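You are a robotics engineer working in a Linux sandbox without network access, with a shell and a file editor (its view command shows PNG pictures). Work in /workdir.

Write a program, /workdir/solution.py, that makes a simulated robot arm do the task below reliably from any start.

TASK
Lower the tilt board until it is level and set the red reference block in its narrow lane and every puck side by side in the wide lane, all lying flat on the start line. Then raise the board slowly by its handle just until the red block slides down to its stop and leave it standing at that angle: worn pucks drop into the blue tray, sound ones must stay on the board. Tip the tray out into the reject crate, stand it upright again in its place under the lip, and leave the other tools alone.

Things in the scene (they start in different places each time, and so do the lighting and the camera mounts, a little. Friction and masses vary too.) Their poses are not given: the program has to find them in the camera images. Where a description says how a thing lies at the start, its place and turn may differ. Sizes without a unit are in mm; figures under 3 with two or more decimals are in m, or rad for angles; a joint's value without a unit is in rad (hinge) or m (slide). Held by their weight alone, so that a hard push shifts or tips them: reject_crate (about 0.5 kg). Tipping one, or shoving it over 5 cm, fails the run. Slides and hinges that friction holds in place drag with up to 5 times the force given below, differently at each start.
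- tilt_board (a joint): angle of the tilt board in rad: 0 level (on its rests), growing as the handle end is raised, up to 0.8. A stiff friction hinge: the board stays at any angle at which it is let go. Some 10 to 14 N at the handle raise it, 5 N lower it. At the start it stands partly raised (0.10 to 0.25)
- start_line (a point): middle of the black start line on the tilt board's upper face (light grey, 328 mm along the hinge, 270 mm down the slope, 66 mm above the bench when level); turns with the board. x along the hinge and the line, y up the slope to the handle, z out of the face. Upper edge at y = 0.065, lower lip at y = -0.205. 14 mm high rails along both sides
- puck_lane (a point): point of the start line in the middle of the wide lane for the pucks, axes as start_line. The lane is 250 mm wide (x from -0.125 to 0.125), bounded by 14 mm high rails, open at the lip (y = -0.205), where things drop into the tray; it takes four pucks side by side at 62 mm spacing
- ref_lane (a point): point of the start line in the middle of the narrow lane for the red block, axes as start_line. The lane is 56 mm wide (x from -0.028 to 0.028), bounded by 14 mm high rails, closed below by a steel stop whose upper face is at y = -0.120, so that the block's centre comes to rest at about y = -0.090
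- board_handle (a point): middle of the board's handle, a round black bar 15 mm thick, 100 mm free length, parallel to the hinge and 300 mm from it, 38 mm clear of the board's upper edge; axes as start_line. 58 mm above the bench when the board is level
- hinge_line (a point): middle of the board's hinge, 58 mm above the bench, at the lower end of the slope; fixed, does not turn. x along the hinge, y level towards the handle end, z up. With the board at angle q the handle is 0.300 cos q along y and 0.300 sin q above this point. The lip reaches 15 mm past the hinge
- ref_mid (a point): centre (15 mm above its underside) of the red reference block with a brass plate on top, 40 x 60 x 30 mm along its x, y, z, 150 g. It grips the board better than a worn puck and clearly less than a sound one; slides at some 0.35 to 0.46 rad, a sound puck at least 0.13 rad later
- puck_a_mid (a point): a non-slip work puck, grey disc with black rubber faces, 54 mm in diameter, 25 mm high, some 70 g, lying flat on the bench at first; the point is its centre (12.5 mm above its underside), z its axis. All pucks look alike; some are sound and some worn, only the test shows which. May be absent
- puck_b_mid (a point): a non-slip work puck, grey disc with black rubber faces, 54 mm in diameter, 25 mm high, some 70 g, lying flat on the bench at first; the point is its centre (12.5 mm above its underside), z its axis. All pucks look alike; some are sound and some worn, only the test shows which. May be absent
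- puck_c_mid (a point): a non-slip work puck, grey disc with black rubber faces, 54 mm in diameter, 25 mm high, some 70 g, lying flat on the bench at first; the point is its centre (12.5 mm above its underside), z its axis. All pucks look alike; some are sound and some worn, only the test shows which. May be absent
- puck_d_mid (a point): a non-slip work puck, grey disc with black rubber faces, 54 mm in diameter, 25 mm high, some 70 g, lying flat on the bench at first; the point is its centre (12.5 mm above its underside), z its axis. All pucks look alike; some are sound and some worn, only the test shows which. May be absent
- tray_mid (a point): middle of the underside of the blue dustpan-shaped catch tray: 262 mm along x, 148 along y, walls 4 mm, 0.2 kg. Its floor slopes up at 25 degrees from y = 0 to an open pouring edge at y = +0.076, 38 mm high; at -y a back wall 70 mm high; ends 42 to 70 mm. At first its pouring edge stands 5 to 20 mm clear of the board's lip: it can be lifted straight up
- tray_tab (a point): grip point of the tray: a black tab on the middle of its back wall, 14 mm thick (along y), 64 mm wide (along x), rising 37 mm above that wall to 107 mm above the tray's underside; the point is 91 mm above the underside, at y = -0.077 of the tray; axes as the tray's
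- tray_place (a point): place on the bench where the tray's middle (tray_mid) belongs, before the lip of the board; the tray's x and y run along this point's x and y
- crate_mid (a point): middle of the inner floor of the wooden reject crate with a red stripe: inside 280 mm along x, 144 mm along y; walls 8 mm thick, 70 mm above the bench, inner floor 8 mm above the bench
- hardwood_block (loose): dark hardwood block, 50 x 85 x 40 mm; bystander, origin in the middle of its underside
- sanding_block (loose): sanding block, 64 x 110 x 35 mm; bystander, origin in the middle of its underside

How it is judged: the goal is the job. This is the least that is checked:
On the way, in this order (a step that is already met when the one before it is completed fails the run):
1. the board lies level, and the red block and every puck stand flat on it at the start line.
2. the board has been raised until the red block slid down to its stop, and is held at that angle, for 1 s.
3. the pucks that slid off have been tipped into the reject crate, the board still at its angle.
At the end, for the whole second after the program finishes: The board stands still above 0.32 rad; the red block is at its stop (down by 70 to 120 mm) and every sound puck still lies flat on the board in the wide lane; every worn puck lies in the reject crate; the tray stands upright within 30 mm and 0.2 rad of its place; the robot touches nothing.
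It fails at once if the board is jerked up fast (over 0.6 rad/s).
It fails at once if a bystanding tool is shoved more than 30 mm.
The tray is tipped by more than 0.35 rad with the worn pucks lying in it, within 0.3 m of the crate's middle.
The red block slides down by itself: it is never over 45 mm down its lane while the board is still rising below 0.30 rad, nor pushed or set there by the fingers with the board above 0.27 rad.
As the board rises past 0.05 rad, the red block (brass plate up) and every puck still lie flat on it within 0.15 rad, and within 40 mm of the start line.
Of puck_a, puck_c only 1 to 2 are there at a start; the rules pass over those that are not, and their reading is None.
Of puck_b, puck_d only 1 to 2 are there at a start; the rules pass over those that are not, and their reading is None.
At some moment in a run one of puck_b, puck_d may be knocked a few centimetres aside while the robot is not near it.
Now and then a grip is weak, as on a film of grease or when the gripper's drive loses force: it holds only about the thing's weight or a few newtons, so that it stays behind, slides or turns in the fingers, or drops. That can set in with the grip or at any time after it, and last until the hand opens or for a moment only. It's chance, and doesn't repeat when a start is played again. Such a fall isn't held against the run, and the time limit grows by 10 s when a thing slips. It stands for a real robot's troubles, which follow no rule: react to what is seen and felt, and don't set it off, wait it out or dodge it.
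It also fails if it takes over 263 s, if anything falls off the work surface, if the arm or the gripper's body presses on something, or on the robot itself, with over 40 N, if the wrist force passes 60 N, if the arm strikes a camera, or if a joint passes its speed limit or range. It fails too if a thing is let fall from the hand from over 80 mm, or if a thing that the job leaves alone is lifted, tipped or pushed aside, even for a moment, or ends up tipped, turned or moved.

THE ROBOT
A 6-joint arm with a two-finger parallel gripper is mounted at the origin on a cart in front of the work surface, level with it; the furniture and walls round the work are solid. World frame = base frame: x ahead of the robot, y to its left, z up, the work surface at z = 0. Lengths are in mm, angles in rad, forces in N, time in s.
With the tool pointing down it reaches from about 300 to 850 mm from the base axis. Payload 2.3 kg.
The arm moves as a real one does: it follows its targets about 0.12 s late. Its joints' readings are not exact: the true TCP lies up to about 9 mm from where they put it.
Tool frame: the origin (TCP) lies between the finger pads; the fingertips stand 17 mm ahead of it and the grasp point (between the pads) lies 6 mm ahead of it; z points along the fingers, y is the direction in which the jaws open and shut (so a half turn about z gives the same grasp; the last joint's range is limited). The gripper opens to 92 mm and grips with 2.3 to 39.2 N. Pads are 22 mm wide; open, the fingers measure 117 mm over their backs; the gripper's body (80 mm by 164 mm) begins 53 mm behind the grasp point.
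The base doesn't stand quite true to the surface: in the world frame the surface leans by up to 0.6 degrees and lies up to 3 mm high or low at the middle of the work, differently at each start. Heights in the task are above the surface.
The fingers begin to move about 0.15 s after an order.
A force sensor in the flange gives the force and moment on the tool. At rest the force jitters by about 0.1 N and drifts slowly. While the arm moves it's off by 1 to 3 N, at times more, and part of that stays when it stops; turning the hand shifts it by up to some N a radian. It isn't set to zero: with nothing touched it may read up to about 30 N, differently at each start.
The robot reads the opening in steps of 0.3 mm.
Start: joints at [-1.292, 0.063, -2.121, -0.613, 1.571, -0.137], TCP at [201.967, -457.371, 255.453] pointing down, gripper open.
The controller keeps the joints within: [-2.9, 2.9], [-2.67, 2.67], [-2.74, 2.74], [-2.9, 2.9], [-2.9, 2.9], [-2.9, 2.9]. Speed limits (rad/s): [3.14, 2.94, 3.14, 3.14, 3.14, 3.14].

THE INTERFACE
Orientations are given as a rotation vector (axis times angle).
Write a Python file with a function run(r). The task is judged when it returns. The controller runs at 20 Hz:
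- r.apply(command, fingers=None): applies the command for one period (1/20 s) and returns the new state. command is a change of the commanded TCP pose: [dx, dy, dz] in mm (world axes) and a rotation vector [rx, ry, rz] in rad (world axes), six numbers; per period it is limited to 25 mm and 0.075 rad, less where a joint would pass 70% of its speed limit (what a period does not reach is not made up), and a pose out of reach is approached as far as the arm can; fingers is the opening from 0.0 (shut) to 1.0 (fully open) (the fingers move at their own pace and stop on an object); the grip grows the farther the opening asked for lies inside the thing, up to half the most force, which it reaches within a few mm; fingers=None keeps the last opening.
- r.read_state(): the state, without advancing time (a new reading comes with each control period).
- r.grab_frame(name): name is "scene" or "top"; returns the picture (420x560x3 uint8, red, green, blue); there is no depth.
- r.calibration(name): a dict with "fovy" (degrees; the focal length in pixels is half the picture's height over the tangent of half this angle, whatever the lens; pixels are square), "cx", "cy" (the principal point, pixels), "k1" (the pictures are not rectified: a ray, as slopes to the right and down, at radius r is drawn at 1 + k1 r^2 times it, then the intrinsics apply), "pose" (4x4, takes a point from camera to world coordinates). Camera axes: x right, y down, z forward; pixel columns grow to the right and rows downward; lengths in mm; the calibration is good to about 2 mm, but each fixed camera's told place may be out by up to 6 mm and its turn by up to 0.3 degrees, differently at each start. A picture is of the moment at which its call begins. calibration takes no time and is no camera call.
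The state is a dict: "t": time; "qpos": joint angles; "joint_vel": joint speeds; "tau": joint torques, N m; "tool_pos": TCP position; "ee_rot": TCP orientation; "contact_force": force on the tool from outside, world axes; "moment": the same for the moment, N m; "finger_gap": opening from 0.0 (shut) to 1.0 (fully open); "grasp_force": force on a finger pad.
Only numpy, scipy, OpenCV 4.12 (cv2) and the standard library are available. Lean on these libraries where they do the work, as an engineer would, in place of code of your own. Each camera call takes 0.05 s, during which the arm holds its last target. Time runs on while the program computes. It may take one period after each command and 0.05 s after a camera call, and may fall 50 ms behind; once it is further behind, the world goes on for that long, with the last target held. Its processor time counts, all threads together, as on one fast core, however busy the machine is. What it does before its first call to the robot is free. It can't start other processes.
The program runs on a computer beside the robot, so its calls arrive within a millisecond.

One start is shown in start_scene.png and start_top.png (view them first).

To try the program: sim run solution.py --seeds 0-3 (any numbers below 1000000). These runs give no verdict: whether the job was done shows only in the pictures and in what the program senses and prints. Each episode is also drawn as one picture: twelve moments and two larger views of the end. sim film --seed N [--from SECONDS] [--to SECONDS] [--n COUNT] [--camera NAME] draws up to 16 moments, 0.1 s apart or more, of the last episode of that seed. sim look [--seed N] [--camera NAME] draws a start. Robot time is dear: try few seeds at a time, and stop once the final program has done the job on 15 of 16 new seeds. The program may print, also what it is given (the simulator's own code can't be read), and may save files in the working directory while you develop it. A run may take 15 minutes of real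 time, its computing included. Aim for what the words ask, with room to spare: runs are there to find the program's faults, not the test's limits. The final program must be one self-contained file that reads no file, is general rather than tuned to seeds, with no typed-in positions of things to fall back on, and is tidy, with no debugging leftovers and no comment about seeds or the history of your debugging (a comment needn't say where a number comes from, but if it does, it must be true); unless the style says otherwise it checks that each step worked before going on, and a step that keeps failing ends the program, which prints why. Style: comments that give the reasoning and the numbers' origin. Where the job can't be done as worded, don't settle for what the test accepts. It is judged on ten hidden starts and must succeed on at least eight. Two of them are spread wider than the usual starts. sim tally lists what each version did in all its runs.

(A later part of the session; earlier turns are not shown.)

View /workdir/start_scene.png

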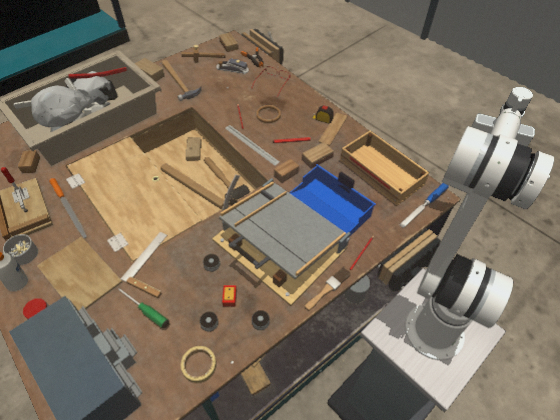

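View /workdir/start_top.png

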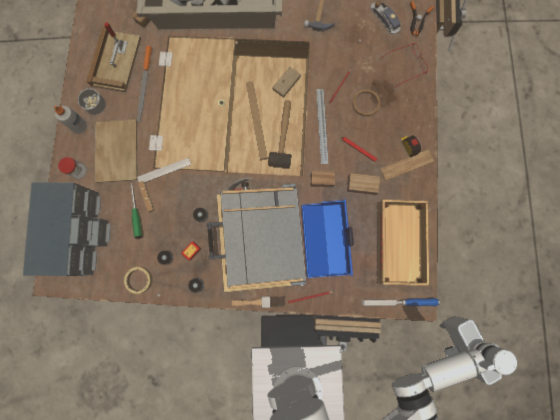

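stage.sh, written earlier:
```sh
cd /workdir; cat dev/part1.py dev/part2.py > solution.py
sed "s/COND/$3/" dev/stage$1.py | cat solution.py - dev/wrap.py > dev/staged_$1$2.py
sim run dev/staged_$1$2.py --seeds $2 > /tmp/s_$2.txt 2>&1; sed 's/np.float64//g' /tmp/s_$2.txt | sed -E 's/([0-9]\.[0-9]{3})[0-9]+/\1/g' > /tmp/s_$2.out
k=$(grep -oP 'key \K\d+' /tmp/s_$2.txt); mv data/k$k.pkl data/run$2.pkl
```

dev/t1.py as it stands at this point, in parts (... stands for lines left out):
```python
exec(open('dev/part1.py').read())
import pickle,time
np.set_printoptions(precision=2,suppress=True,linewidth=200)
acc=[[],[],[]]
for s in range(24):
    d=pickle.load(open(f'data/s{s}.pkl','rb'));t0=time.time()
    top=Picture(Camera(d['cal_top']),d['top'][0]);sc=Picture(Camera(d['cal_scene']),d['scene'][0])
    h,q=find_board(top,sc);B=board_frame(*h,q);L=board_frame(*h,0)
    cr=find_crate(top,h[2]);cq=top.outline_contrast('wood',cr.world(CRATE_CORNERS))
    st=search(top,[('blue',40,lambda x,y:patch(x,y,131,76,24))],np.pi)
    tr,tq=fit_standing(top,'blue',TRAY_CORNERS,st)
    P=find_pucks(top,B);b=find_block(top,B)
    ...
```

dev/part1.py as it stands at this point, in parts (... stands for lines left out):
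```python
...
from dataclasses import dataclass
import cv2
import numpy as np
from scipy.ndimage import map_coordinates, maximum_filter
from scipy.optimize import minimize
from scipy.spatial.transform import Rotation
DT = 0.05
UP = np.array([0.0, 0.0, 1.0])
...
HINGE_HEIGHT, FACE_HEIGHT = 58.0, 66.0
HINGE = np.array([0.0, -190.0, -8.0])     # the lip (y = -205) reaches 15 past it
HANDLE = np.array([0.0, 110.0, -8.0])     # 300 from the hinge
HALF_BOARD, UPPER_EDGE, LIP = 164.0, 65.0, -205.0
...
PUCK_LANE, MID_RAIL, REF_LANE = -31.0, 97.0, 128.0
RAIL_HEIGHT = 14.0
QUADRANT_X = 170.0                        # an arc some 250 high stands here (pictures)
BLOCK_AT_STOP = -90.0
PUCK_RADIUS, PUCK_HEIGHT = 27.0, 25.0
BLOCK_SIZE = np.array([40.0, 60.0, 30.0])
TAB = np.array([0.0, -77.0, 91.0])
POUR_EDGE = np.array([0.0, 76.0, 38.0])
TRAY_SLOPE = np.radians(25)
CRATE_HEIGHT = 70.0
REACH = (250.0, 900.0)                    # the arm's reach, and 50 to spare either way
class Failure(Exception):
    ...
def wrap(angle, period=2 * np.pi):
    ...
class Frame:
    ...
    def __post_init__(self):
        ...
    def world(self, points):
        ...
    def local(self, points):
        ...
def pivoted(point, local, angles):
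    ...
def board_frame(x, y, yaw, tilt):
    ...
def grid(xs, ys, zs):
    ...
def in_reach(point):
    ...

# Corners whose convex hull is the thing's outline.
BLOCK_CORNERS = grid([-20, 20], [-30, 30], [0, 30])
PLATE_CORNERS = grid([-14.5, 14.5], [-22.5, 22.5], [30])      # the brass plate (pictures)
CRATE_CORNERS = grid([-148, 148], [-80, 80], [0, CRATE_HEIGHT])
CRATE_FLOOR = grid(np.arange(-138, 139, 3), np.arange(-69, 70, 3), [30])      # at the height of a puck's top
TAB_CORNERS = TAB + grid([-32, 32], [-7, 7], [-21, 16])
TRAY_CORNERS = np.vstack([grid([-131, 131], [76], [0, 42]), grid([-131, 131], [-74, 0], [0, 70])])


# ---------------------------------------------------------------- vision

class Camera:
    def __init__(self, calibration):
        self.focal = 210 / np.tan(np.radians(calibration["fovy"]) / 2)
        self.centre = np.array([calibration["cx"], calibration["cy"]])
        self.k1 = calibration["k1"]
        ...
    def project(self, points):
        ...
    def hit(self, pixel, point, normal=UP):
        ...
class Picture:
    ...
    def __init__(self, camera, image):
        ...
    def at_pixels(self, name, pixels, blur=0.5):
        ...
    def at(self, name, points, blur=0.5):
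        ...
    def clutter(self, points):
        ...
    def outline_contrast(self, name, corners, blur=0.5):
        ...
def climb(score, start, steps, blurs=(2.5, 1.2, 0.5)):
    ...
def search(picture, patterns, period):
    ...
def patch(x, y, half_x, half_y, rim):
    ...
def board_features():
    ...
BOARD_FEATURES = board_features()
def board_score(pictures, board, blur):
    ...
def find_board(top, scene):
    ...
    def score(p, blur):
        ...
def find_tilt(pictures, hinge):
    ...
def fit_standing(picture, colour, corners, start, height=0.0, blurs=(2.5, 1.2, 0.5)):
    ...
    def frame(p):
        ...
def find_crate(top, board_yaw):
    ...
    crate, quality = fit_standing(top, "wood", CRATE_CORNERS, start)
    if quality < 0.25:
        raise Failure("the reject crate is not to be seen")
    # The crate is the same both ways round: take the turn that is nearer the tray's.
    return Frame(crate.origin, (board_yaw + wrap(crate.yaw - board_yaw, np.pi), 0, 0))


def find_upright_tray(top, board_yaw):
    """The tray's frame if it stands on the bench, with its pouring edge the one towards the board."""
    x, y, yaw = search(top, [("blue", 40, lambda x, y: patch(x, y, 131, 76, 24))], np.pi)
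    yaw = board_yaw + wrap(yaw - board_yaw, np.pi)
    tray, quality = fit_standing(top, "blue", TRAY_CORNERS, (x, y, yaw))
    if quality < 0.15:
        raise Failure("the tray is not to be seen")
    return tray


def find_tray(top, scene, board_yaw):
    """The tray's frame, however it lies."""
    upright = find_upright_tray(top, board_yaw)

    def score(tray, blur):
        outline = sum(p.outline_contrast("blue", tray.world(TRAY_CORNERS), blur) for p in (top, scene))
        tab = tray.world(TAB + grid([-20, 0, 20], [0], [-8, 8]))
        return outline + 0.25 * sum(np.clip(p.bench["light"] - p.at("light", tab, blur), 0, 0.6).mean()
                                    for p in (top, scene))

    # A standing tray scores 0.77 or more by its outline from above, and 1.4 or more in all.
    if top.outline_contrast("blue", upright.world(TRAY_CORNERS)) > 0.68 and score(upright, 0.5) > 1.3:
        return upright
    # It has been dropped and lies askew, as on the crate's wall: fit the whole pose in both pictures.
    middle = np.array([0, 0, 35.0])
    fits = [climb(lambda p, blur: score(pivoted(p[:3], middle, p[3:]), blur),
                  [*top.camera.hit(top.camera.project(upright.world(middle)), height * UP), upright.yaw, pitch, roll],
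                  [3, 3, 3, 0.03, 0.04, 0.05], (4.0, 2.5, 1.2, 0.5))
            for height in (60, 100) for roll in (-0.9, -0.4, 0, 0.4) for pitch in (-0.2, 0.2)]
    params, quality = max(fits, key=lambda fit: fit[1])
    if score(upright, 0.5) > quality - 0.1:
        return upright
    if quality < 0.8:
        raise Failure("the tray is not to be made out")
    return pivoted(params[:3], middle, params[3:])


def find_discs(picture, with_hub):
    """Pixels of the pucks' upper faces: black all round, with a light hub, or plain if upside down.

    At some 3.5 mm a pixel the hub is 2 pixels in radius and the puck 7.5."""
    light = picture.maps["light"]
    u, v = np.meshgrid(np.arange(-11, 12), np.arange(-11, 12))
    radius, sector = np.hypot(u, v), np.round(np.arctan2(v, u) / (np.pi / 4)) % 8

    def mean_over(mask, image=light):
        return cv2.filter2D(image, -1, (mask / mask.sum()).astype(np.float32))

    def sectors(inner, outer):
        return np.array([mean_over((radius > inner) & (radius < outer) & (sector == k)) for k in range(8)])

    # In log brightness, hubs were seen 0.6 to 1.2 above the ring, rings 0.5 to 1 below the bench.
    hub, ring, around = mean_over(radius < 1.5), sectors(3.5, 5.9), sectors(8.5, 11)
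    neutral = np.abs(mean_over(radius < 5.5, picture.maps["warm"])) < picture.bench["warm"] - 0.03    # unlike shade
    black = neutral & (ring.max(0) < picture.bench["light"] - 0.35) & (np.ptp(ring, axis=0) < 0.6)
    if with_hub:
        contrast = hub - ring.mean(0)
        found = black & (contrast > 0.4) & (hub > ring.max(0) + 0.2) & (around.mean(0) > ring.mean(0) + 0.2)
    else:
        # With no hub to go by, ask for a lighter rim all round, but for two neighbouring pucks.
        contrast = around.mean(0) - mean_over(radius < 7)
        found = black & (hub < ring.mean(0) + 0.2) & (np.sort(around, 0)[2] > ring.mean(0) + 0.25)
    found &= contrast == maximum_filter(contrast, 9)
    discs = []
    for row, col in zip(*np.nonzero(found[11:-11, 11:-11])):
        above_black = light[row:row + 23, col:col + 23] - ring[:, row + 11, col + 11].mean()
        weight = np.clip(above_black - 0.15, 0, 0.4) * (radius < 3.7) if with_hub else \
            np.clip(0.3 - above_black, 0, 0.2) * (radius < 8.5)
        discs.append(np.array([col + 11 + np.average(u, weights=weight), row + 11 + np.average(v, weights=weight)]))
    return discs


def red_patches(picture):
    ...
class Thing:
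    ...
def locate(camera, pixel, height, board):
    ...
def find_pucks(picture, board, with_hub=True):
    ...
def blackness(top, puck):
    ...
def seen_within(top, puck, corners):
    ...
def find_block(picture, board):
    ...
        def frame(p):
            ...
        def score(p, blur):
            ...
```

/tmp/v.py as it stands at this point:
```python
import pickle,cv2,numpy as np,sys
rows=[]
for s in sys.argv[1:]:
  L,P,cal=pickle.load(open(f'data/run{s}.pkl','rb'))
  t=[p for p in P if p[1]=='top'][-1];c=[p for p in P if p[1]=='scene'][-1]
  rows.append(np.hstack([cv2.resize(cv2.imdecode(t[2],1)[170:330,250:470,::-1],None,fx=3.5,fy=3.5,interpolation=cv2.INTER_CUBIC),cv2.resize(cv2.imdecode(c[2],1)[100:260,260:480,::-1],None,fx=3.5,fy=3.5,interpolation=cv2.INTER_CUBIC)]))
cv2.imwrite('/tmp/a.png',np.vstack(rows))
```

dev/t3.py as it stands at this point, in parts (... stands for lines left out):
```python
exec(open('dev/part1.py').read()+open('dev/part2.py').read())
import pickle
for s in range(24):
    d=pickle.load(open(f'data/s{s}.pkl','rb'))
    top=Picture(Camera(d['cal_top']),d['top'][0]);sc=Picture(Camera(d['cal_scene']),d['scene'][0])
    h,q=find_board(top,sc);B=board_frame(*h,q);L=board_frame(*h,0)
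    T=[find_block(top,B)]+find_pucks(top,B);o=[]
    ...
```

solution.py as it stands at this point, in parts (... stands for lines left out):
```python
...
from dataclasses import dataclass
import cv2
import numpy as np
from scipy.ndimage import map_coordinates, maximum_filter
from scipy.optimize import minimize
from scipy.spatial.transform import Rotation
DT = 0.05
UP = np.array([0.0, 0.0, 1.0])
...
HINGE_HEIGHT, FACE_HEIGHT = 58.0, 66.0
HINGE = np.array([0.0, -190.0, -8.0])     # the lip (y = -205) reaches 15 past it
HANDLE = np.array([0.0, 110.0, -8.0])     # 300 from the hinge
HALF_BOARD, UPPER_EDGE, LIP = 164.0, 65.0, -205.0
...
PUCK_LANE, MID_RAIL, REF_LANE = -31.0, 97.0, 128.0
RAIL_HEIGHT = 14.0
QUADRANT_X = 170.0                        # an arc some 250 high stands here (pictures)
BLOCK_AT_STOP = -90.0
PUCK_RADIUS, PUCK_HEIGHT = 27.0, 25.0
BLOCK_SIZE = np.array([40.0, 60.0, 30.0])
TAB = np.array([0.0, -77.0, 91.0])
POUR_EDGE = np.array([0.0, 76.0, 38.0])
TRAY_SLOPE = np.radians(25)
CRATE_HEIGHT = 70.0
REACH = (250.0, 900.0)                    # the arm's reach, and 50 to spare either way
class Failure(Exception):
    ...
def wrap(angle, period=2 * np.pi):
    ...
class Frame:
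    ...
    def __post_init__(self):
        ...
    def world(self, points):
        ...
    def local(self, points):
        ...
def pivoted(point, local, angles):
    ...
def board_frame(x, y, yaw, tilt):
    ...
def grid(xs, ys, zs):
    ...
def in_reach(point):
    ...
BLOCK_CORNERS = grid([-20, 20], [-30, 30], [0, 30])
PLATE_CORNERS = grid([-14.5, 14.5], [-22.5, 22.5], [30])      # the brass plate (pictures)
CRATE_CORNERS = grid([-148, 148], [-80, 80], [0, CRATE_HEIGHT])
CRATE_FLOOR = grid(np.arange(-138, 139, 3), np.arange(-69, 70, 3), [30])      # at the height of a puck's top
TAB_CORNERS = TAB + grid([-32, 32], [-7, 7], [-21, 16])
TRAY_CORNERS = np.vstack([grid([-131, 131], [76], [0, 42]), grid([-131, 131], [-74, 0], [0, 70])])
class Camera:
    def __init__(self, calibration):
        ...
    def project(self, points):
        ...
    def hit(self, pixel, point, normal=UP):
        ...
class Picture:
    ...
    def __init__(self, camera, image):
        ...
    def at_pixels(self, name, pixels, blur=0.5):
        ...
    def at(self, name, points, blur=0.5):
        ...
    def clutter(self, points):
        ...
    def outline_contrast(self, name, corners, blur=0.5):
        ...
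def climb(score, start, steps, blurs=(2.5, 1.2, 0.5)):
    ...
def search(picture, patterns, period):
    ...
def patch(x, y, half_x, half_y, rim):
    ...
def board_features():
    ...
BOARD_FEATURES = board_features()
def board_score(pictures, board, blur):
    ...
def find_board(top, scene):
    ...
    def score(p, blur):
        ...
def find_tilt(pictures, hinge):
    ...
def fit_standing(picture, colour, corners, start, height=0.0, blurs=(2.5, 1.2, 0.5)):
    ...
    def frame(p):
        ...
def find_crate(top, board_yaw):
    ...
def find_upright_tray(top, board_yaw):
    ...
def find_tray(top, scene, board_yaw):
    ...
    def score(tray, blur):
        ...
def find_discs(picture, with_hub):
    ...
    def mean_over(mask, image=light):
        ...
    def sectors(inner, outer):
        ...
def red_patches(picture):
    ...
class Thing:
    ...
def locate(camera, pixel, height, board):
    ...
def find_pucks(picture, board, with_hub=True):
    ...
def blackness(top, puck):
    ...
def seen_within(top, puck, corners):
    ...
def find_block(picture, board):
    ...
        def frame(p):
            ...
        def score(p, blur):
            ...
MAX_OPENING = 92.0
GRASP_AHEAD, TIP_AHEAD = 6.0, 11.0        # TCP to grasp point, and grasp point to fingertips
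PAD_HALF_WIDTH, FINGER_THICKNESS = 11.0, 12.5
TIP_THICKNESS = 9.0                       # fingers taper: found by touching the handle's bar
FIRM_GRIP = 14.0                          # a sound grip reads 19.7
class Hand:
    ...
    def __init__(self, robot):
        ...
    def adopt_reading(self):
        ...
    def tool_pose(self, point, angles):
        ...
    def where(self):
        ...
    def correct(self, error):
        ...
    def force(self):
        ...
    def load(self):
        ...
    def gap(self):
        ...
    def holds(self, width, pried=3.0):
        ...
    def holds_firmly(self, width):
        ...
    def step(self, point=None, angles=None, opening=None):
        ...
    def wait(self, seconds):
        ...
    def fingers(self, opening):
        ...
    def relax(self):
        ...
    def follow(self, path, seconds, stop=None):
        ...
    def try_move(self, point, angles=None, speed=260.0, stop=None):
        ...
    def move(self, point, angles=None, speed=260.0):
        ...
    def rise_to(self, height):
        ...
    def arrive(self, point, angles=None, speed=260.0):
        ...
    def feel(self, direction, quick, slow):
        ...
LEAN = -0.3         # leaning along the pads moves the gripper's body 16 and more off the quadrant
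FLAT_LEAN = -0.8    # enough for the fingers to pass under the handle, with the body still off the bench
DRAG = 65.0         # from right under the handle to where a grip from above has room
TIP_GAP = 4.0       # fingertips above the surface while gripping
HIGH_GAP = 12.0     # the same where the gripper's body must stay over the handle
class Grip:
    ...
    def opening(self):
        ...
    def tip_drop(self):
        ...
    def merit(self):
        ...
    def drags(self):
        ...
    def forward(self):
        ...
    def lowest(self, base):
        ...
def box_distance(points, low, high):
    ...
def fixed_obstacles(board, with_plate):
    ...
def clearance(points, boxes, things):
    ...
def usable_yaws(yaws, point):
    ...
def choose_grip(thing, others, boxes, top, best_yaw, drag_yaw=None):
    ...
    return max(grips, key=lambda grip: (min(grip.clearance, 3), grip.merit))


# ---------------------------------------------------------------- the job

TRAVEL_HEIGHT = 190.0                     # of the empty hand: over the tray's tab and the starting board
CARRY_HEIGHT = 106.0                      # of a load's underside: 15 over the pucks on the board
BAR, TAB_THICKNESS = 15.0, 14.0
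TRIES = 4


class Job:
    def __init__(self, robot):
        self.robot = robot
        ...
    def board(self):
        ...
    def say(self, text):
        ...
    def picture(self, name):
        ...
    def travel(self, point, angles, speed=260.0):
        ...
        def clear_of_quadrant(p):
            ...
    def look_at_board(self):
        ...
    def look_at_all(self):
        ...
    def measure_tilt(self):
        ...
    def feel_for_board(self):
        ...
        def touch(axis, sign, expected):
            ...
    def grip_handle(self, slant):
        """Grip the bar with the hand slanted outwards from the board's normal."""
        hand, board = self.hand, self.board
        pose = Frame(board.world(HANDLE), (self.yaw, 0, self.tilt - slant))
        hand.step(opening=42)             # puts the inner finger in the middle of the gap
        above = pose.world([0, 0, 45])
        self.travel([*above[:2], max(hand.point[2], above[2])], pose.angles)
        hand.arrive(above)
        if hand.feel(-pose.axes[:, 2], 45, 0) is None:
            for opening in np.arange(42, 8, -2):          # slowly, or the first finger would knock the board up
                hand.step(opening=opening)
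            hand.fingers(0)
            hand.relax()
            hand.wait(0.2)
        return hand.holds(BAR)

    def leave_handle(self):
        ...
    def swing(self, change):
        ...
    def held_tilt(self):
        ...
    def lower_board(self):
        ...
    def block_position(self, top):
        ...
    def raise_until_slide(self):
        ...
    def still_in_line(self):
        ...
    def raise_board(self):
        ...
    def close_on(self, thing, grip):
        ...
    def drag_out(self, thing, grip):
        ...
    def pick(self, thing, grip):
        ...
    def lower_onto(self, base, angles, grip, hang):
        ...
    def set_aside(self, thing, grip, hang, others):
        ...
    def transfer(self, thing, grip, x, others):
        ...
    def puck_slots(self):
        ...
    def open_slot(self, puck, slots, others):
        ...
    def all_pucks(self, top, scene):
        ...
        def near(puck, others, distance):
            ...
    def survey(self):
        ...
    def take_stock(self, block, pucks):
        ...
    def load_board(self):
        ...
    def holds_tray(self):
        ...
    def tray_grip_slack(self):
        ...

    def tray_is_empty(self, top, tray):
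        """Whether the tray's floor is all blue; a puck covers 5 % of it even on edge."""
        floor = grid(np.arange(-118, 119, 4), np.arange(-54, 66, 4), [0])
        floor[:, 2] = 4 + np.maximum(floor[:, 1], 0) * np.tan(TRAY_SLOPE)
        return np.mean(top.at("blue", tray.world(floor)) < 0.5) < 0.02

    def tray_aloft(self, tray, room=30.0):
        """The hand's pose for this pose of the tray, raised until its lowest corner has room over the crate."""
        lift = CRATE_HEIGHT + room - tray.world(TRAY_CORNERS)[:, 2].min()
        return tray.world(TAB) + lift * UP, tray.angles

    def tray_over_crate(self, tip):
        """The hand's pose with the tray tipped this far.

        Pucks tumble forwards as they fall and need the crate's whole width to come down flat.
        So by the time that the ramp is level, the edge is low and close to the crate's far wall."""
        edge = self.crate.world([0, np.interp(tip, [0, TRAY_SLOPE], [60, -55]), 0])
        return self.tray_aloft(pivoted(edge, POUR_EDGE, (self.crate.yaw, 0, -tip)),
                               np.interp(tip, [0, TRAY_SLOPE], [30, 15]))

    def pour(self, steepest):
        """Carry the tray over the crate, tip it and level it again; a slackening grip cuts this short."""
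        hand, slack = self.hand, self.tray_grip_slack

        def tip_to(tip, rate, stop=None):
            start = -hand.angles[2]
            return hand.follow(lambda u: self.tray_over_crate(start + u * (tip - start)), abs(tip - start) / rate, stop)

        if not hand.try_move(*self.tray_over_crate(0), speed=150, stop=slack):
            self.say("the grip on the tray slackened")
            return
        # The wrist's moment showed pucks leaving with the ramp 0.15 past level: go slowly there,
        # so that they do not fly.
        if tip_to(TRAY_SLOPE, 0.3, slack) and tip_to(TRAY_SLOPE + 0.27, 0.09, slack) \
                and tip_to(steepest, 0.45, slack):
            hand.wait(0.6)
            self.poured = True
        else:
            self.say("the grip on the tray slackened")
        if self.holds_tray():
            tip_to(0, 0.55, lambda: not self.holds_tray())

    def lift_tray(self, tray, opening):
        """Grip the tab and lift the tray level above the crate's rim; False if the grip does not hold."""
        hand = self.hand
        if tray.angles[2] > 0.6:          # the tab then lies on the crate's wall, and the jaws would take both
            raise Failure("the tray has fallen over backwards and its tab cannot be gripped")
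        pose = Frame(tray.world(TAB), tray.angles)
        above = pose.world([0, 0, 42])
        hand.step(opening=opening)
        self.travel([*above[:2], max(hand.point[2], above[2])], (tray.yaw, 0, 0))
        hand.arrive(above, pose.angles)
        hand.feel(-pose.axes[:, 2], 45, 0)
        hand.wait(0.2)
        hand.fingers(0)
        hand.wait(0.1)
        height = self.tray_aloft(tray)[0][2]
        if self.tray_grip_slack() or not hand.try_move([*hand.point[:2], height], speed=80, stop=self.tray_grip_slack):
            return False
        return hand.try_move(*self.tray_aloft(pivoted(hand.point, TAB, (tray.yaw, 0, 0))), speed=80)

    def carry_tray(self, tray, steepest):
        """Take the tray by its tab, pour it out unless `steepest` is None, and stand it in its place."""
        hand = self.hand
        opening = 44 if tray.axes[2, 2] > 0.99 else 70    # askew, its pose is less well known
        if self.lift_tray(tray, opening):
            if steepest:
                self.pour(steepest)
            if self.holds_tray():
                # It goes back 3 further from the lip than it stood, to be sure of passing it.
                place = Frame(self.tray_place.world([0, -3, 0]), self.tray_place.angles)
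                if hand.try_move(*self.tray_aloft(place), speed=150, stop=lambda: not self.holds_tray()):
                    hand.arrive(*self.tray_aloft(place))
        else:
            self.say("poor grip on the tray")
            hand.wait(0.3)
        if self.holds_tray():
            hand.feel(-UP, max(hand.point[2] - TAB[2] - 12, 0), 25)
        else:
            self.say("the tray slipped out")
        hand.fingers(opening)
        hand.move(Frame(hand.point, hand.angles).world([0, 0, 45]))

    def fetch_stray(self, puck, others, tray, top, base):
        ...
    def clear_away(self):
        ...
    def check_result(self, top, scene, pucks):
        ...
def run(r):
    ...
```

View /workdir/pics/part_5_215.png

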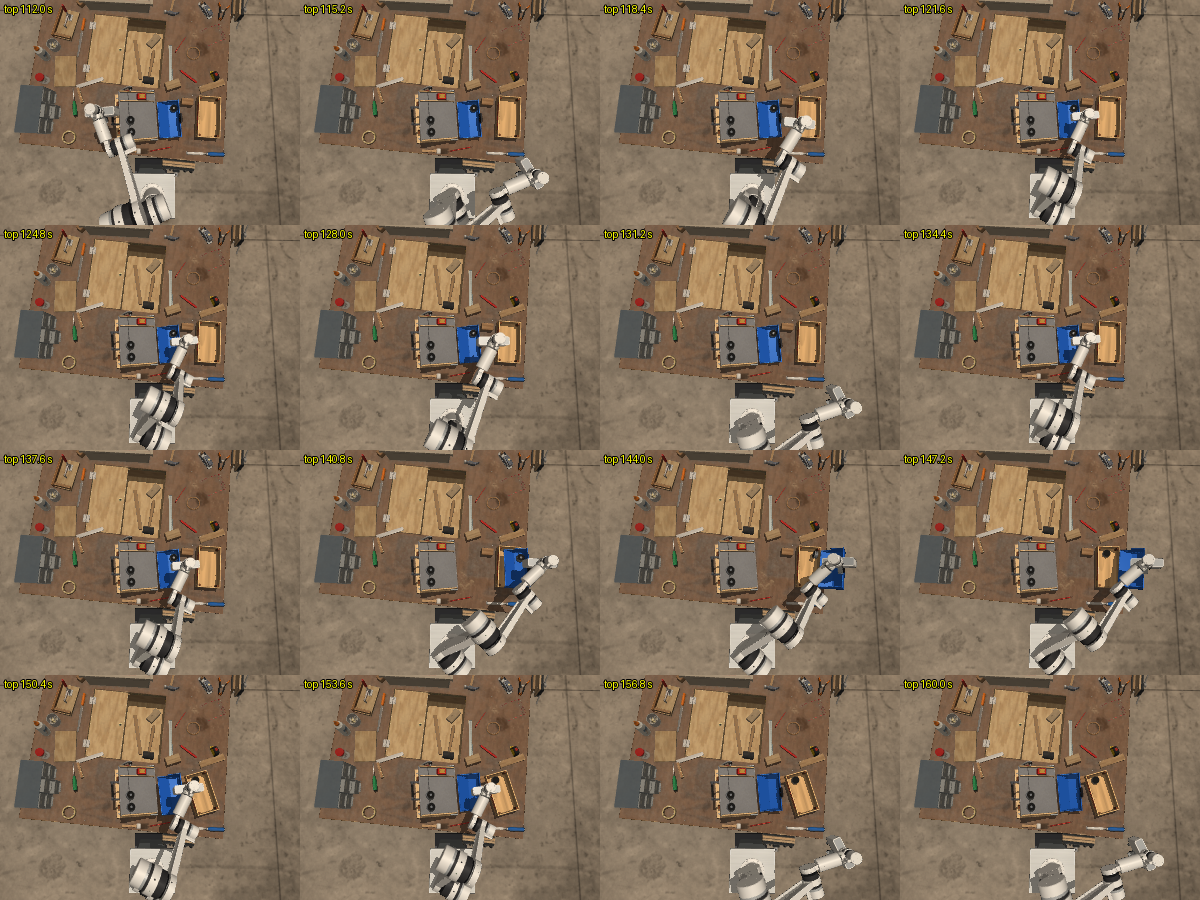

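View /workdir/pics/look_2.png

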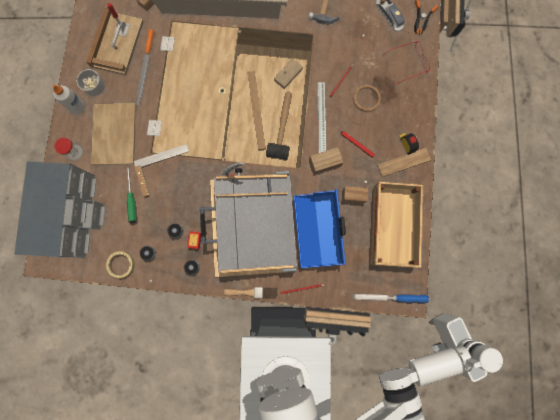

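```bash
cd /workdir; cat > dev/stageC.py <<'E'

def run(r):
    job=Job(r);job.feel_for_board();job.lower_board();job.grip_handle(0.6)
    while job.tilt<.44: job.swing(.004)
    job.leave_handle();top,scene=job.look_at_all();t=find_tray(top,scene,job.yaw);print(t.origin,t.angles,job.tray_place.origin)
E
bash dev/stage.sh C 215 x; cat /tmp/s_215.out; python3 /tmp/v.py 215; cat > dev/t8.py <<'E'
src=open('dev/part1.py').read().replace("    # A standing tray scores","    print([round(p.outline_contrast('blue', upright.world(TRAY_CORNERS)),2) for p in (top,scene)],round(score(upright,.5),2),end=' ')\n    # A standing")
exec(src)
import pickle
for s in (215,18,20,21,23,100,101,7):
    L,P,cal=pickle.load(open(f'data/run{s}.pkl','rb'));C={n:Camera(cal[n]) for n in cal}
    pic=lambda p:Picture(C[p[1]],cv2.imdecode(p[2],1))
    h,q=find_board(pic(P[0]),pic(P[1]));t=find_tray(pic(P[-2]),pic(P[-1]),h[2]);print(s,t.origin.round(),t.angles.round(2),C['scene'].shift.round(1))
E
python3 dev/t8.py
```

View /tmp/a.png

```text
seed 215: ran (45.71 s, 0.61 s of it while the program computed)
  peaks (forces smoothed over 0.04 s; joint_speed as a share of its limit): {'wrist_N': 26.16, 'joint_speed': 0.32}
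  printed:
       0.6 s  board at 0.18 rad, 3 pucks
      16.8 s  arm less camera: [ 4.7 -1.7  6.8] mm
      23.4 s  board lowered against 7 N
    [ 534.891   -109.807    0.        ] [0.104 0.         0.        ] [ 534.886 -109.748    0.        ]
    key 89279952
    qmin [-1.29 -0.31 -2.4  -1.05  1.04 -0.39] qmax [ 0.59  0.78 -1.47 -0.16  1.75  0.59]
seed 215 drawn, picture: /workdir/pics/film_66_215.png
1 run
[np.float64(0.79), np.float64(0.44)] 1.53 215 [ 535. -110.    0.] [0.1 0.  0. ] [-0.3 -1. ]
[np.float64(0.82), np.float64(0.48)] 1.6 18 [ 518. -133.    0.] [-0.09  0.    0.  ] [ 1.8 -0.5]
[np.float64(0.76), np.float64(0.47)] 1.52 20 [ 516. -130.    0.] [0.03 0.   0.  ] [-0.2 -1. ]
[np.float64(0.78), np.float64(0.42)] 1.5 21 [ 521. -126.    0.] [-0.06  0.    0.  ] [ 1.5 -1.1]
[np.float64(0.84), np.float64(0.52)] 1.66 23 [ 527. -241.    0.] [-0.08  0.    0.  ] [0.3 0.6]
[np.float64(0.81), np.float64(0.45)] 1.54 100 [ 548. -196.    0.] [0.16 0.   0.  ] [-1.3 -0.2]
[np.float64(0.82), np.float64(0.41)] 1.53 101 [ 528. -206.    0.] [0.04 0.   0.  ] [-1.8  0.6]
[np.float64(0.84), np.float64(0.48)] 1.6 7 [ 502. -228.    0.] [-0.11  0.    0.  ] [1.4 2.1]
```

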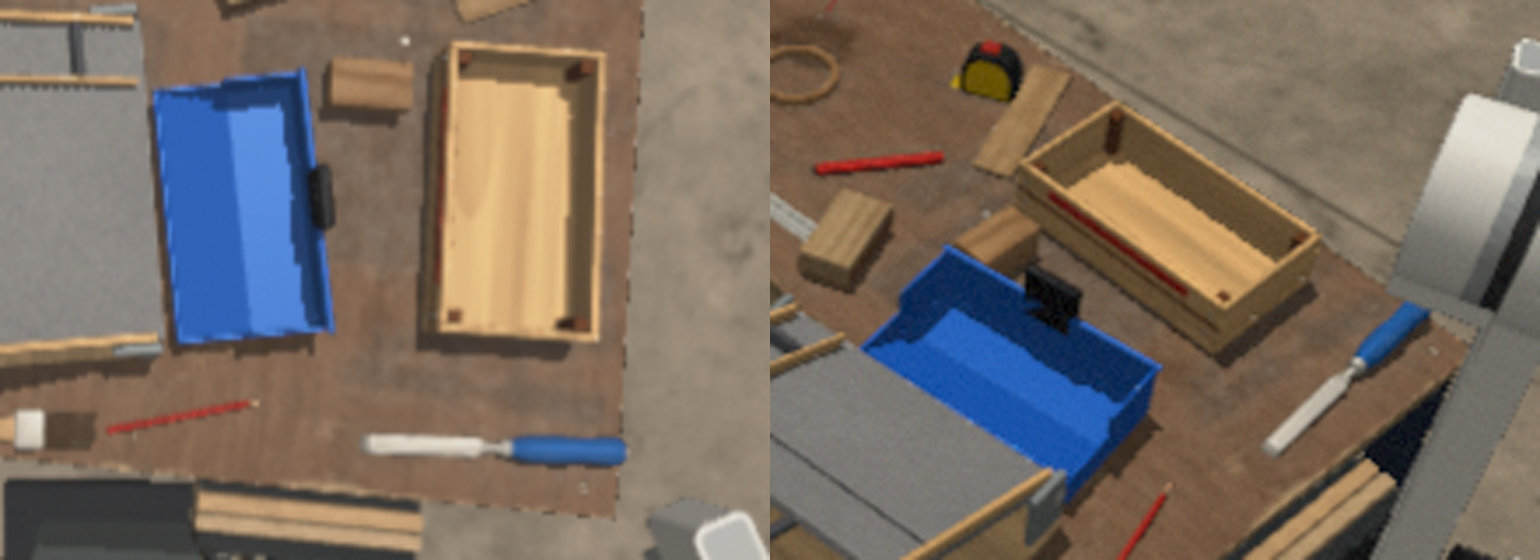

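```bash
cd /workdir; python3 - <<'E'
import cv2,numpy as np
im=cv2.imread('pics/part_5_215.png');o=[]
for k in range(2,14):
    r,c=divmod(k,4);o.append(cv2.resize(im[r*225+80:r*225+160,c*300+145:c*300+270],None,fx=4,fy=4,interpolation=cv2.INTER_CUBIC))
cv2.imwrite('/tmp/a.png',np.vstack([np.hstack(o[i:i+4]) for i in range(0,12,4)]))
E
```

View /tmp/a.png

View /workdir/pics/film_62_215.png

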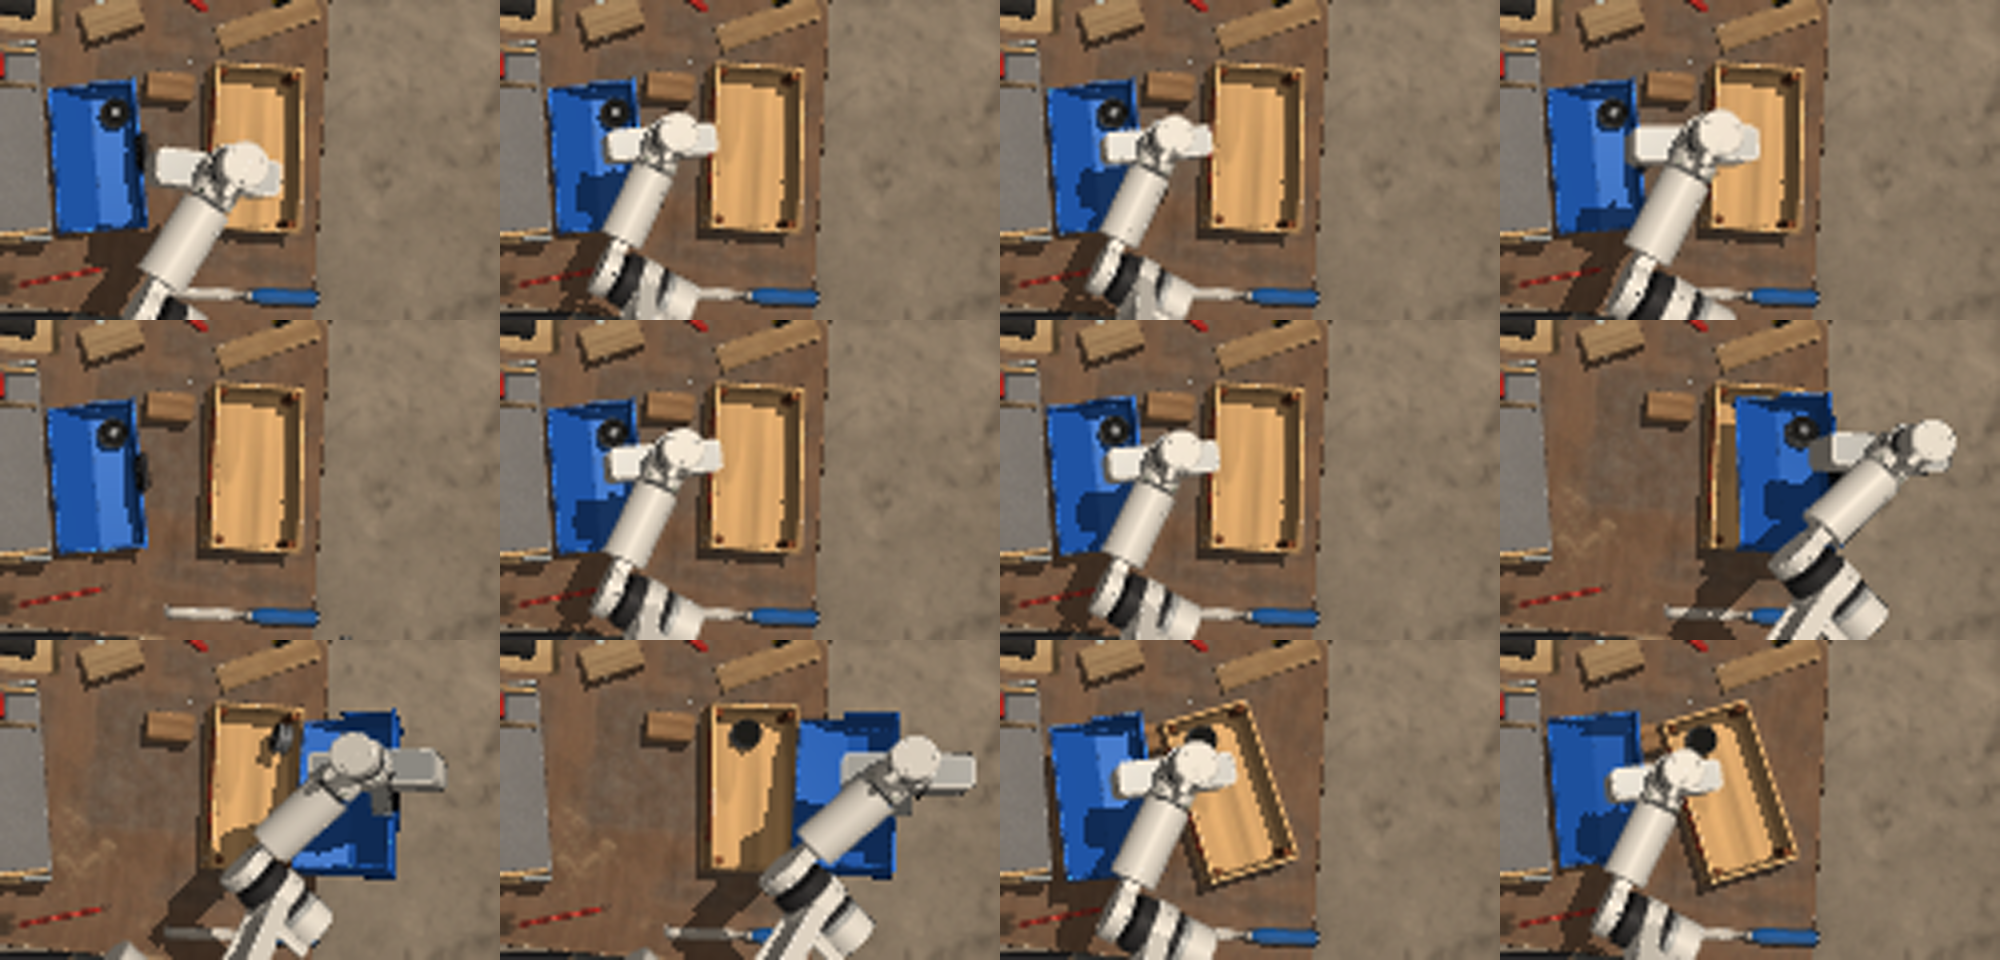

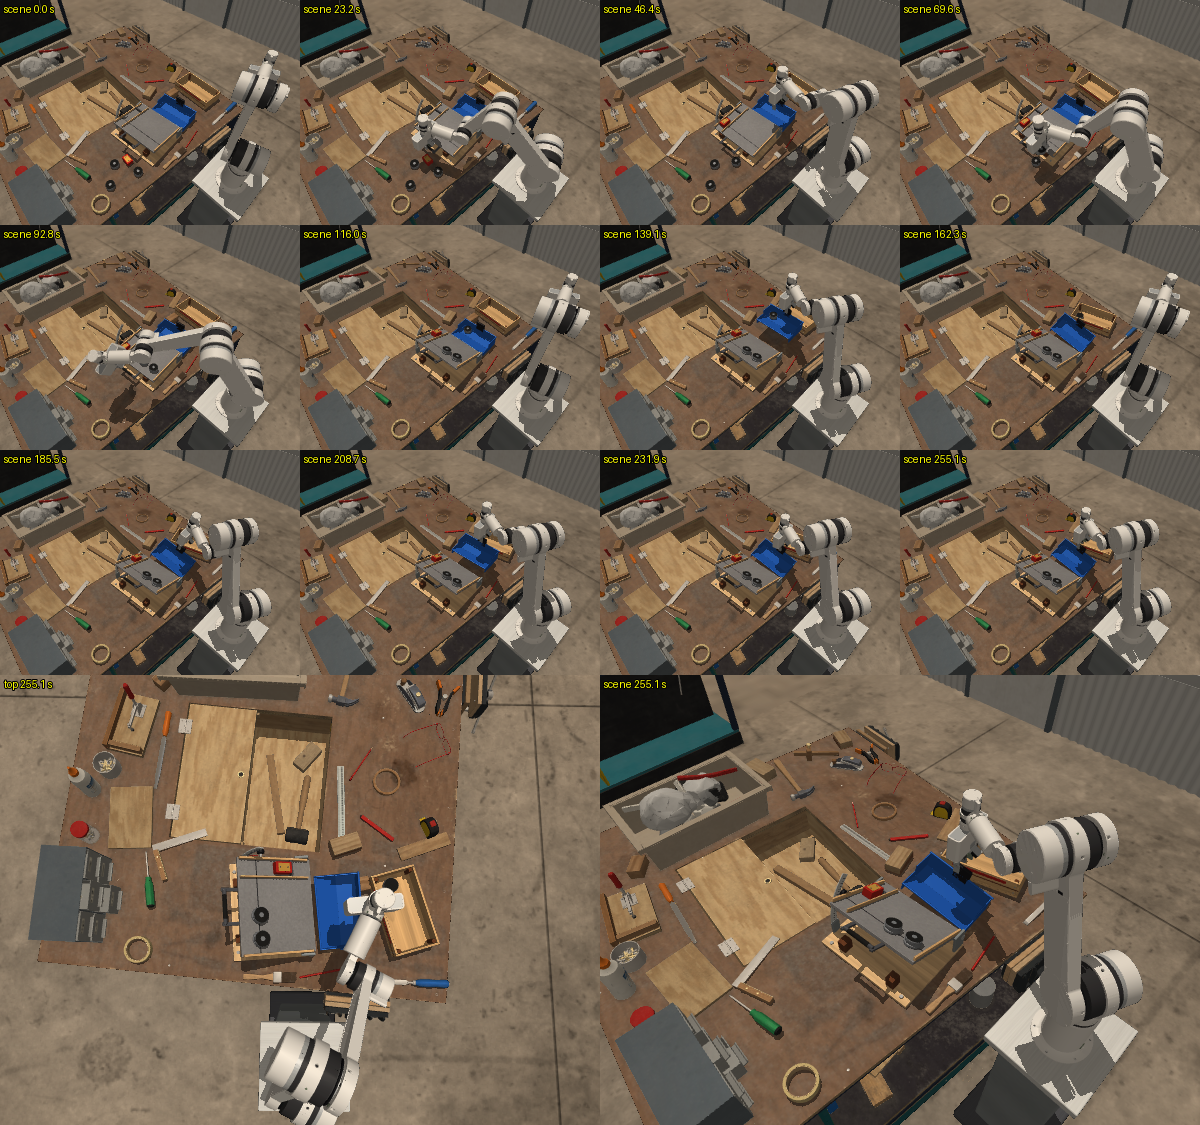

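```bash
cd /workdir; cp solution.py dev/v15.py; python3 - <<'E'
s=open('dev/part2.py').read()
def rep(a,b):
    global s
    assert a in s,a
    s=s.replace(a,b)
rep("def tray_aloft(self, tray, room=30.0):","def tray_aloft(self, tray, room=TRAY_ROOM):")
rep("BAR, TAB_THICKNESS =","TRAY_ROOM = 65.0                          # over the crate: what its end drops if the tray turns 0.5 in the pads\nBAR, TAB_THICKNESS =")
rep('''        So by the time that the ramp is level, the edge is low and close to the crate's far wall."""
        edge = self.crate.world([0, np.interp(tip, [0, TRAY_SLOPE], [60, -55]), 0])
''','''        So by the time that the ramp is level, the edge is low and close to the crate's far wall.
        It gets there across first and down last, so that a sagging corner cannot hook the crate."""
        edge = self.crate.world([0, np.interp(tip, [0, 0.28], [20, -55]), 0])
''')
rep("np.interp(tip, [0, TRAY_SLOPE], [30, 15]))","np.interp(tip, [0.25, TRAY_SLOPE], [TRAY_ROOM, 15]))")
rep('''        if tip_to(TRAY_SLOPE, 0.3, slack) and''','''        if tip_to(TRAY_SLOPE, 0.25, slack) and''')
rep('''            tip_to(0, 0.55, lambda: not self.holds_tray())
''','''            tip_to(0, 0.45, lambda: not self.holds_tray())
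''')
rep('''                    hand.arrive(*self.tray_aloft(place))
''','''                    hand.arrive(*self.tray_aloft(place))
                if self.tray_grip_slack():
                    self.say("the grip on the tray slackened on the way back")
''')
rep('''            hand.feel(-UP, max(hand.point[2] - TAB[2] - 12, 0), 25)
''','''            # Quickly down to where even a sagging corner is only about to touch, then by feel.
            hand.try_move([*hand.point[:2], min(hand.point[2], TAB[2] + TRAY_ROOM)], speed=80)
            hand.wait(0.2)
            hand.feel(-UP, max(hand.point[2] - TAB[2] - 12, 0), 25)
''')
rep('''        hand.feel(-pose.axes[:, 2], 45, 0)
        hand.wait(0.2)
''','''        if hand.feel(-pose.axes[:, 2], 45, 0) is not None and np.linalg.norm(hand.point - pose.origin) > 8:
            return False                  # stopped short: a grip on the tab's very tip would not hold
        hand.wait(0.2)
''')
rep('''        if self.holds_tray():
            # Quickly''','''        if self.holds_tray() and hand.gap < opening - 10:
            # Quickly''') if False else None
open('dev/part2.py','w').write(s)
E
cat > dev/stageD.py <<'E'

def run(r):
    job=Job(r);job.feel_for_board();job.lower_board();h=job.hand
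    for y in (-25,30):
        top,block,pucks=job.survey()
        p=max(pucks,key=lambda p:job.level.local(p.frame.origin)[1])
        job.fetch_stray(p,[x for x in pucks if x is not p]+[block],job.tray_place,top,job.tray_place.world([68,y,6]))
        job.survey=lambda pucks=[x for x in pucks if x is not p],top=top,block=block:(top,block,pucks)
    ap=job.all_pucks;job.all_pucks=lambda t,s:[q for q in ap(t,s) if job.level.local(q.frame.origin)[1]<0]
    def sag(tag):
        h.wait(.4);P=job.picture('top'),job.picture('scene');T=pivoted(h.where(),TAB,h.angles)
        f=lambda p:pivoted(p[:3],TAB,p[3:])
        p,q=climb(lambda p,b:sum(x.outline_contrast('blue',f(p).world(TRAY_CORNERS),b) for x in P),[*h.where(),*h.angles],[3,3,3,.03,.04,.04])
        print(tag,'tray less hand',(p-np.r_[h.where(),h.angles]).round(2),round(q,2),'lowest',f(p).world(TRAY_CORNERS)[:,2].min().round(),T.world(TRAY_CORNERS)[:,2].min().round())
    po=job.pour
    def pour(s):
        sag('lifted');po(s);h.arrive(*job.tray_aloft(job.tray_place),speed=150);sag('back')
    job.pour=pour
    try: job.clear_away();job.say('cleared')
    except Failure as f: print('Stopped',f)
E
bash dev/stage.sh D 215 x; cat /tmp/s_215.out; python3 - <<'E'
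import pickle,cv2,numpy as np
L,P,cal=pickle.load(open('/workdir/data/run215.pkl','rb'))
P=P[-6:];rows=[]
for t,c in zip(P[::2],P[1::2]):
  rows.append(np.hstack([cv2.resize(cv2.imdecode(t[2],1)[160:300,250:470,::-1],None,fx=3,fy=3,interpolation=cv2.INTER_CUBIC),cv2.resize(cv2.imdecode(c[2],1)[100:240,250:470,::-1],None,fx=3,fy=3,interpolation=cv2.INTER_CUBIC)]))
cv2.imwrite('/tmp/a.png',np.vstack(rows))
E
```

View /tmp/a.png

```text
seed 215: ran (99.77 s, 2.32 s of it while the program computed)
  peaks (forces smoothed over 0.04 s; joint_speed as a share of its limit): {'wrist_N': 28.85, 'joint_speed': 0.45}
  printed:
       0.7 s  board at 0.18 rad, 3 pucks
      16.9 s  arm less camera: [ 4.7 -1.7  6.8] mm
      23.5 s  board lowered against 6 N
    lifted tray less hand [ 3.570e+00 -1.532e+01 -6.980e+00  1.000e-02  0.000e+00  2.700e-01] 1.1 lowest 132.0 135.0
    back tray less hand [ 3.670e+00 -1.513e+01 -7.040e+00  1.000e-02  0.000e+00  2.800e-01] 1.09 lowest 132.0 135.0
      98.3 s  cleared
    key 89279952
    qmin [-1.29 -0.13 -2.3  -1.54  0.82 -0.83] qmax [ 0.75  0.92 -1.16 -0.33  1.75  2.23]
seed 215 drawn, picture: /workdir/pics/film_67_215.png
1 run
```

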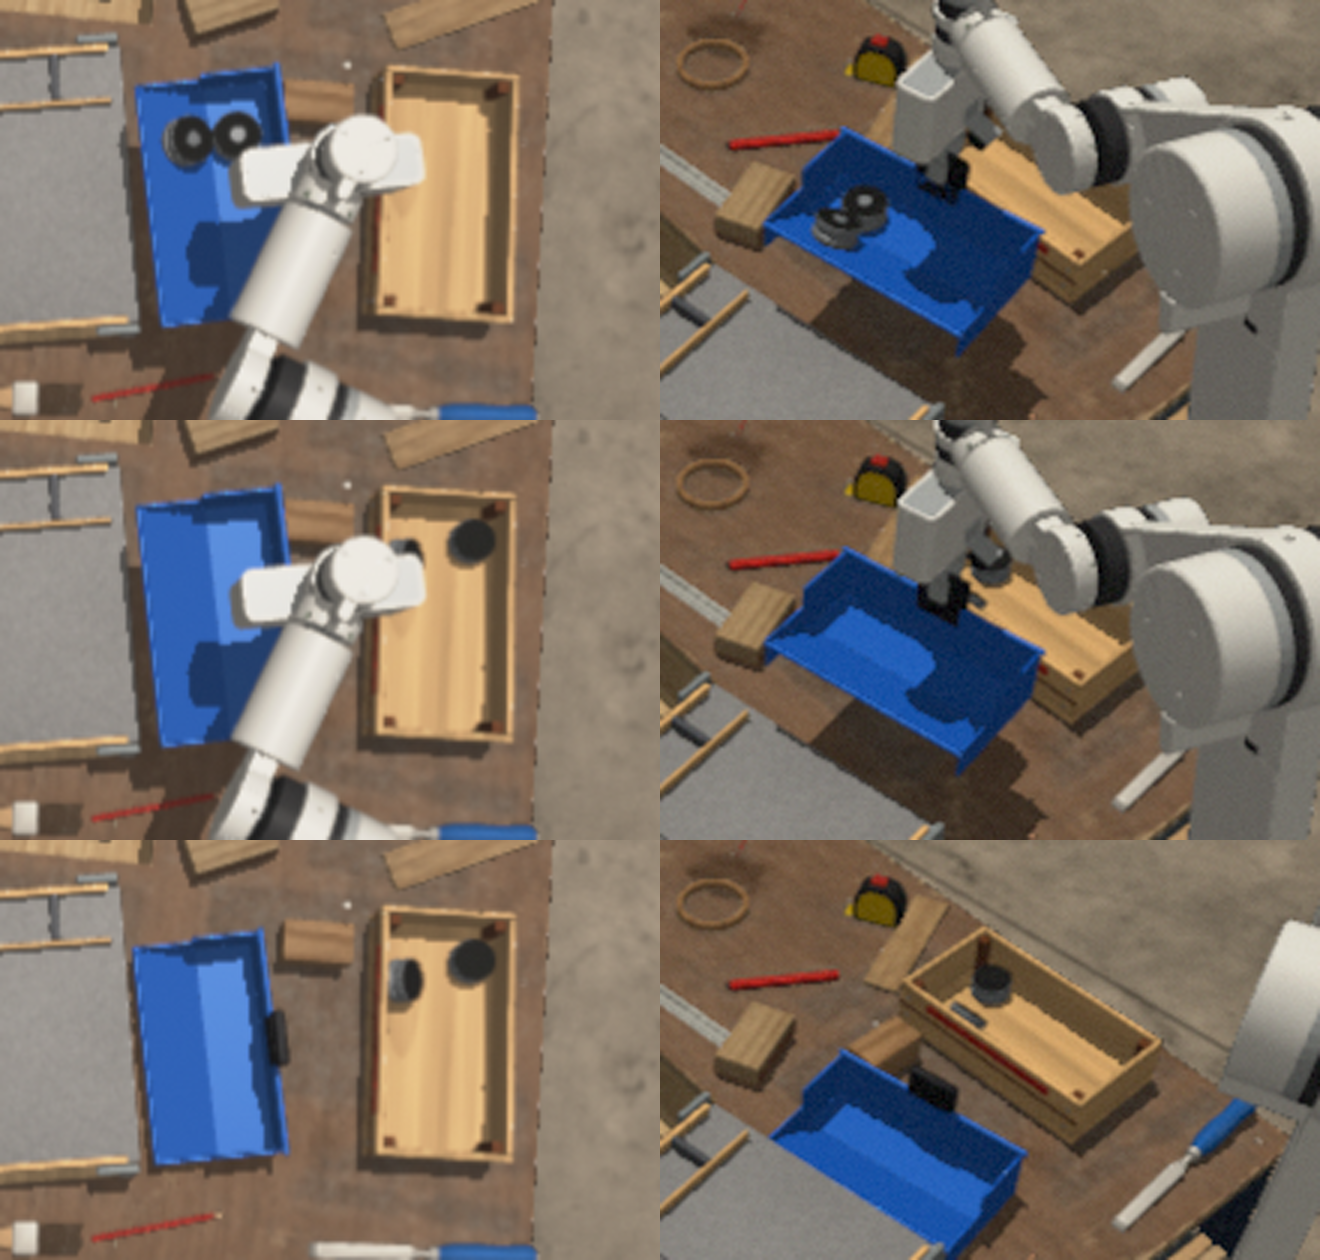

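```bash
cd /workdir; python3 - <<'E'
s=open('dev/part1.py').read()
s=s.replace('''grid([-131, 131], [-74, 0], [0, 70])])
''','''grid([-131, 131], [-74, 0], [0, 70])])
# Under the ramp there are only the thin end walls, which add nothing to the outline.
TRAY_OUTLINE = np.vstack([grid([-131, 131], [76], [36, 42]), grid([-131, 131], [-74, 0], [0, 70])])
''')
a=s.index('def find_upright_tray');b=s.index('def find_discs')
s=s[:a]+s[a:b].replace('TRAY_CORNERS','TRAY_OUTLINE')+s[b:]
open('dev/part1.py','w').write(s)
E
cat > dev/t8.py <<'E'
src=open('dev/part1.py').read().replace("    # A standing tray scores","    print([round(float(p.outline_contrast('blue', upright.world(TRAY_OUTLINE))),2) for p in (top,scene)],round(score(upright,.5),2),end=' ')\n    # A standing")
exec(src)
import pickle
for s,k in ((215,-6),(215,-2),(1,-4),(18,-2),(20,-2),(21,-2),(23,-2),(100,-2),(101,-2),(7,-4),(7,-2)):
    L,P,cal=pickle.load(open(f'data/run{s}.pkl','rb'));C={n:Camera(cal[n]) for n in cal}
    pic=lambda p:Picture(C[p[1]],cv2.imdecode(p[2],1))
    h,q=find_board(pic(P[0]),pic(P[1]));t=find_tray(pic(P[k]),pic(P[k+1]),h[2]);print(s,t.origin.round(),t.angles.round(2))
for s in range(24):
    d=pickle.load(open(f'data/s{s}.pkl','rb'))
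    top=Picture(Camera(d['cal_top']),d['top'][0]);sc=Picture(Camera(d['cal_scene']),d['scene'][0])
    h,q=find_board(top,sc);t=find_tray(top,sc,h[2]);print(s,board_frame(*h,0).local(t.origin).round())
E
python3 dev/t8.py
```

```text
[0.44, -0.0] 0.45 215 [ 535. -109.  141.] [ 0.1   0.02 -0.06]
[0.71, 0.59] 1.6 215 [ 535. -110.    0.] [0.12 0.   0.  ]
[0.48, 0.01] 0.54 1 [ 510. -323.   45.] [0.1  0.01 0.57]
[0.77, 0.69] 1.76 18 [ 518. -132.    0.] [-0.09  0.    0.  ]
[0.65, 0.55] 1.5 20 [ 514. -130.    4.] [ 0.02  0.01 -0.1 ]
[0.7, 0.63] 1.63 21 [ 521. -124.    0.] [-0.05  0.    0.  ]
[0.72, 0.65] 1.66 23 [ 527. -238.    0.] [-0.08  0.    0.  ]
[0.72, 0.61] 1.62 100 [ 547. -194.    0.] [0.16 0.   0.  ]
[0.68, 0.49] 1.47 101 [ 527. -202.    0.] [0.04 0.   0.  ]
[0.66, 0.53] 1.47 7 [ 525. -256.    2.] [-0.08 -0.   -0.09]
[0.7, 0.61] 1.6 7 [ 502. -225.    0.] [-0.1  0.   0. ]
[0.69, 0.65] 1.64 0 [ -28. -293.  -66.]
[0.77, 0.44] 1.5 1 [ -31. -292.  -66.]
[0.67, 0.67] 1.64 2 [ -31. -295.  -66.]
[0.72, 0.59] 1.6 3 [ -33. -294.  -66.]
[0.75, 0.49] 1.54 4 [ -29. -294.  -66.]
[0.76, 0.36] 1.42 5 [ -32. -293.  -66.]
[0.68, 0.58] 1.55 6 [ -33. -293.  -60.]
[0.71, 0.54] 1.54 7 [ -35. -292.  -66.]
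[0.74, 0.37] 1.41 8 [ -32. -292.  -66.]
[0.77, 0.47] 1.54 9 [ -27. -294.  -66.]
[0.72, 0.52] 1.54 10 [ -37. -292.  -66.]
[0.73, 0.66] 1.69 11 [ -36. -293.  -66.]
[0.68, 0.44] 1.42 12 [ -35. -292.  -66.]
[0.69, 0.46] 1.44 13 [ -28. -292.  -66.]
[0.73, 0.5] 1.53 14 [ -31. -292.  -66.]
[0.7, 0.63] 1.61 15 [ -36. -292.  -66.]
[0.72, 0.5] 1.52 16 [ -39. -292.  -66.]
[0.78, 0.65] 1.73 17 [ -30. -295.  -66.]
[0.76, 0.64] 1.7 18 [ -31. -290.  -66.]
[0.74, 0.5] 1.55 19 [ -29. -290.  -66.]
[0.66, 0.6] 1.55 20 [ -35. -298.  -66.]
[0.71, 0.63] 1.63 21 [ -28. -296.  -66.]
[0.76, 0.61] 1.67 22 [ -32. -294.  -66.]
[0.69, 0.73] 1.72 23 [ -27. -297.  -66.]
```

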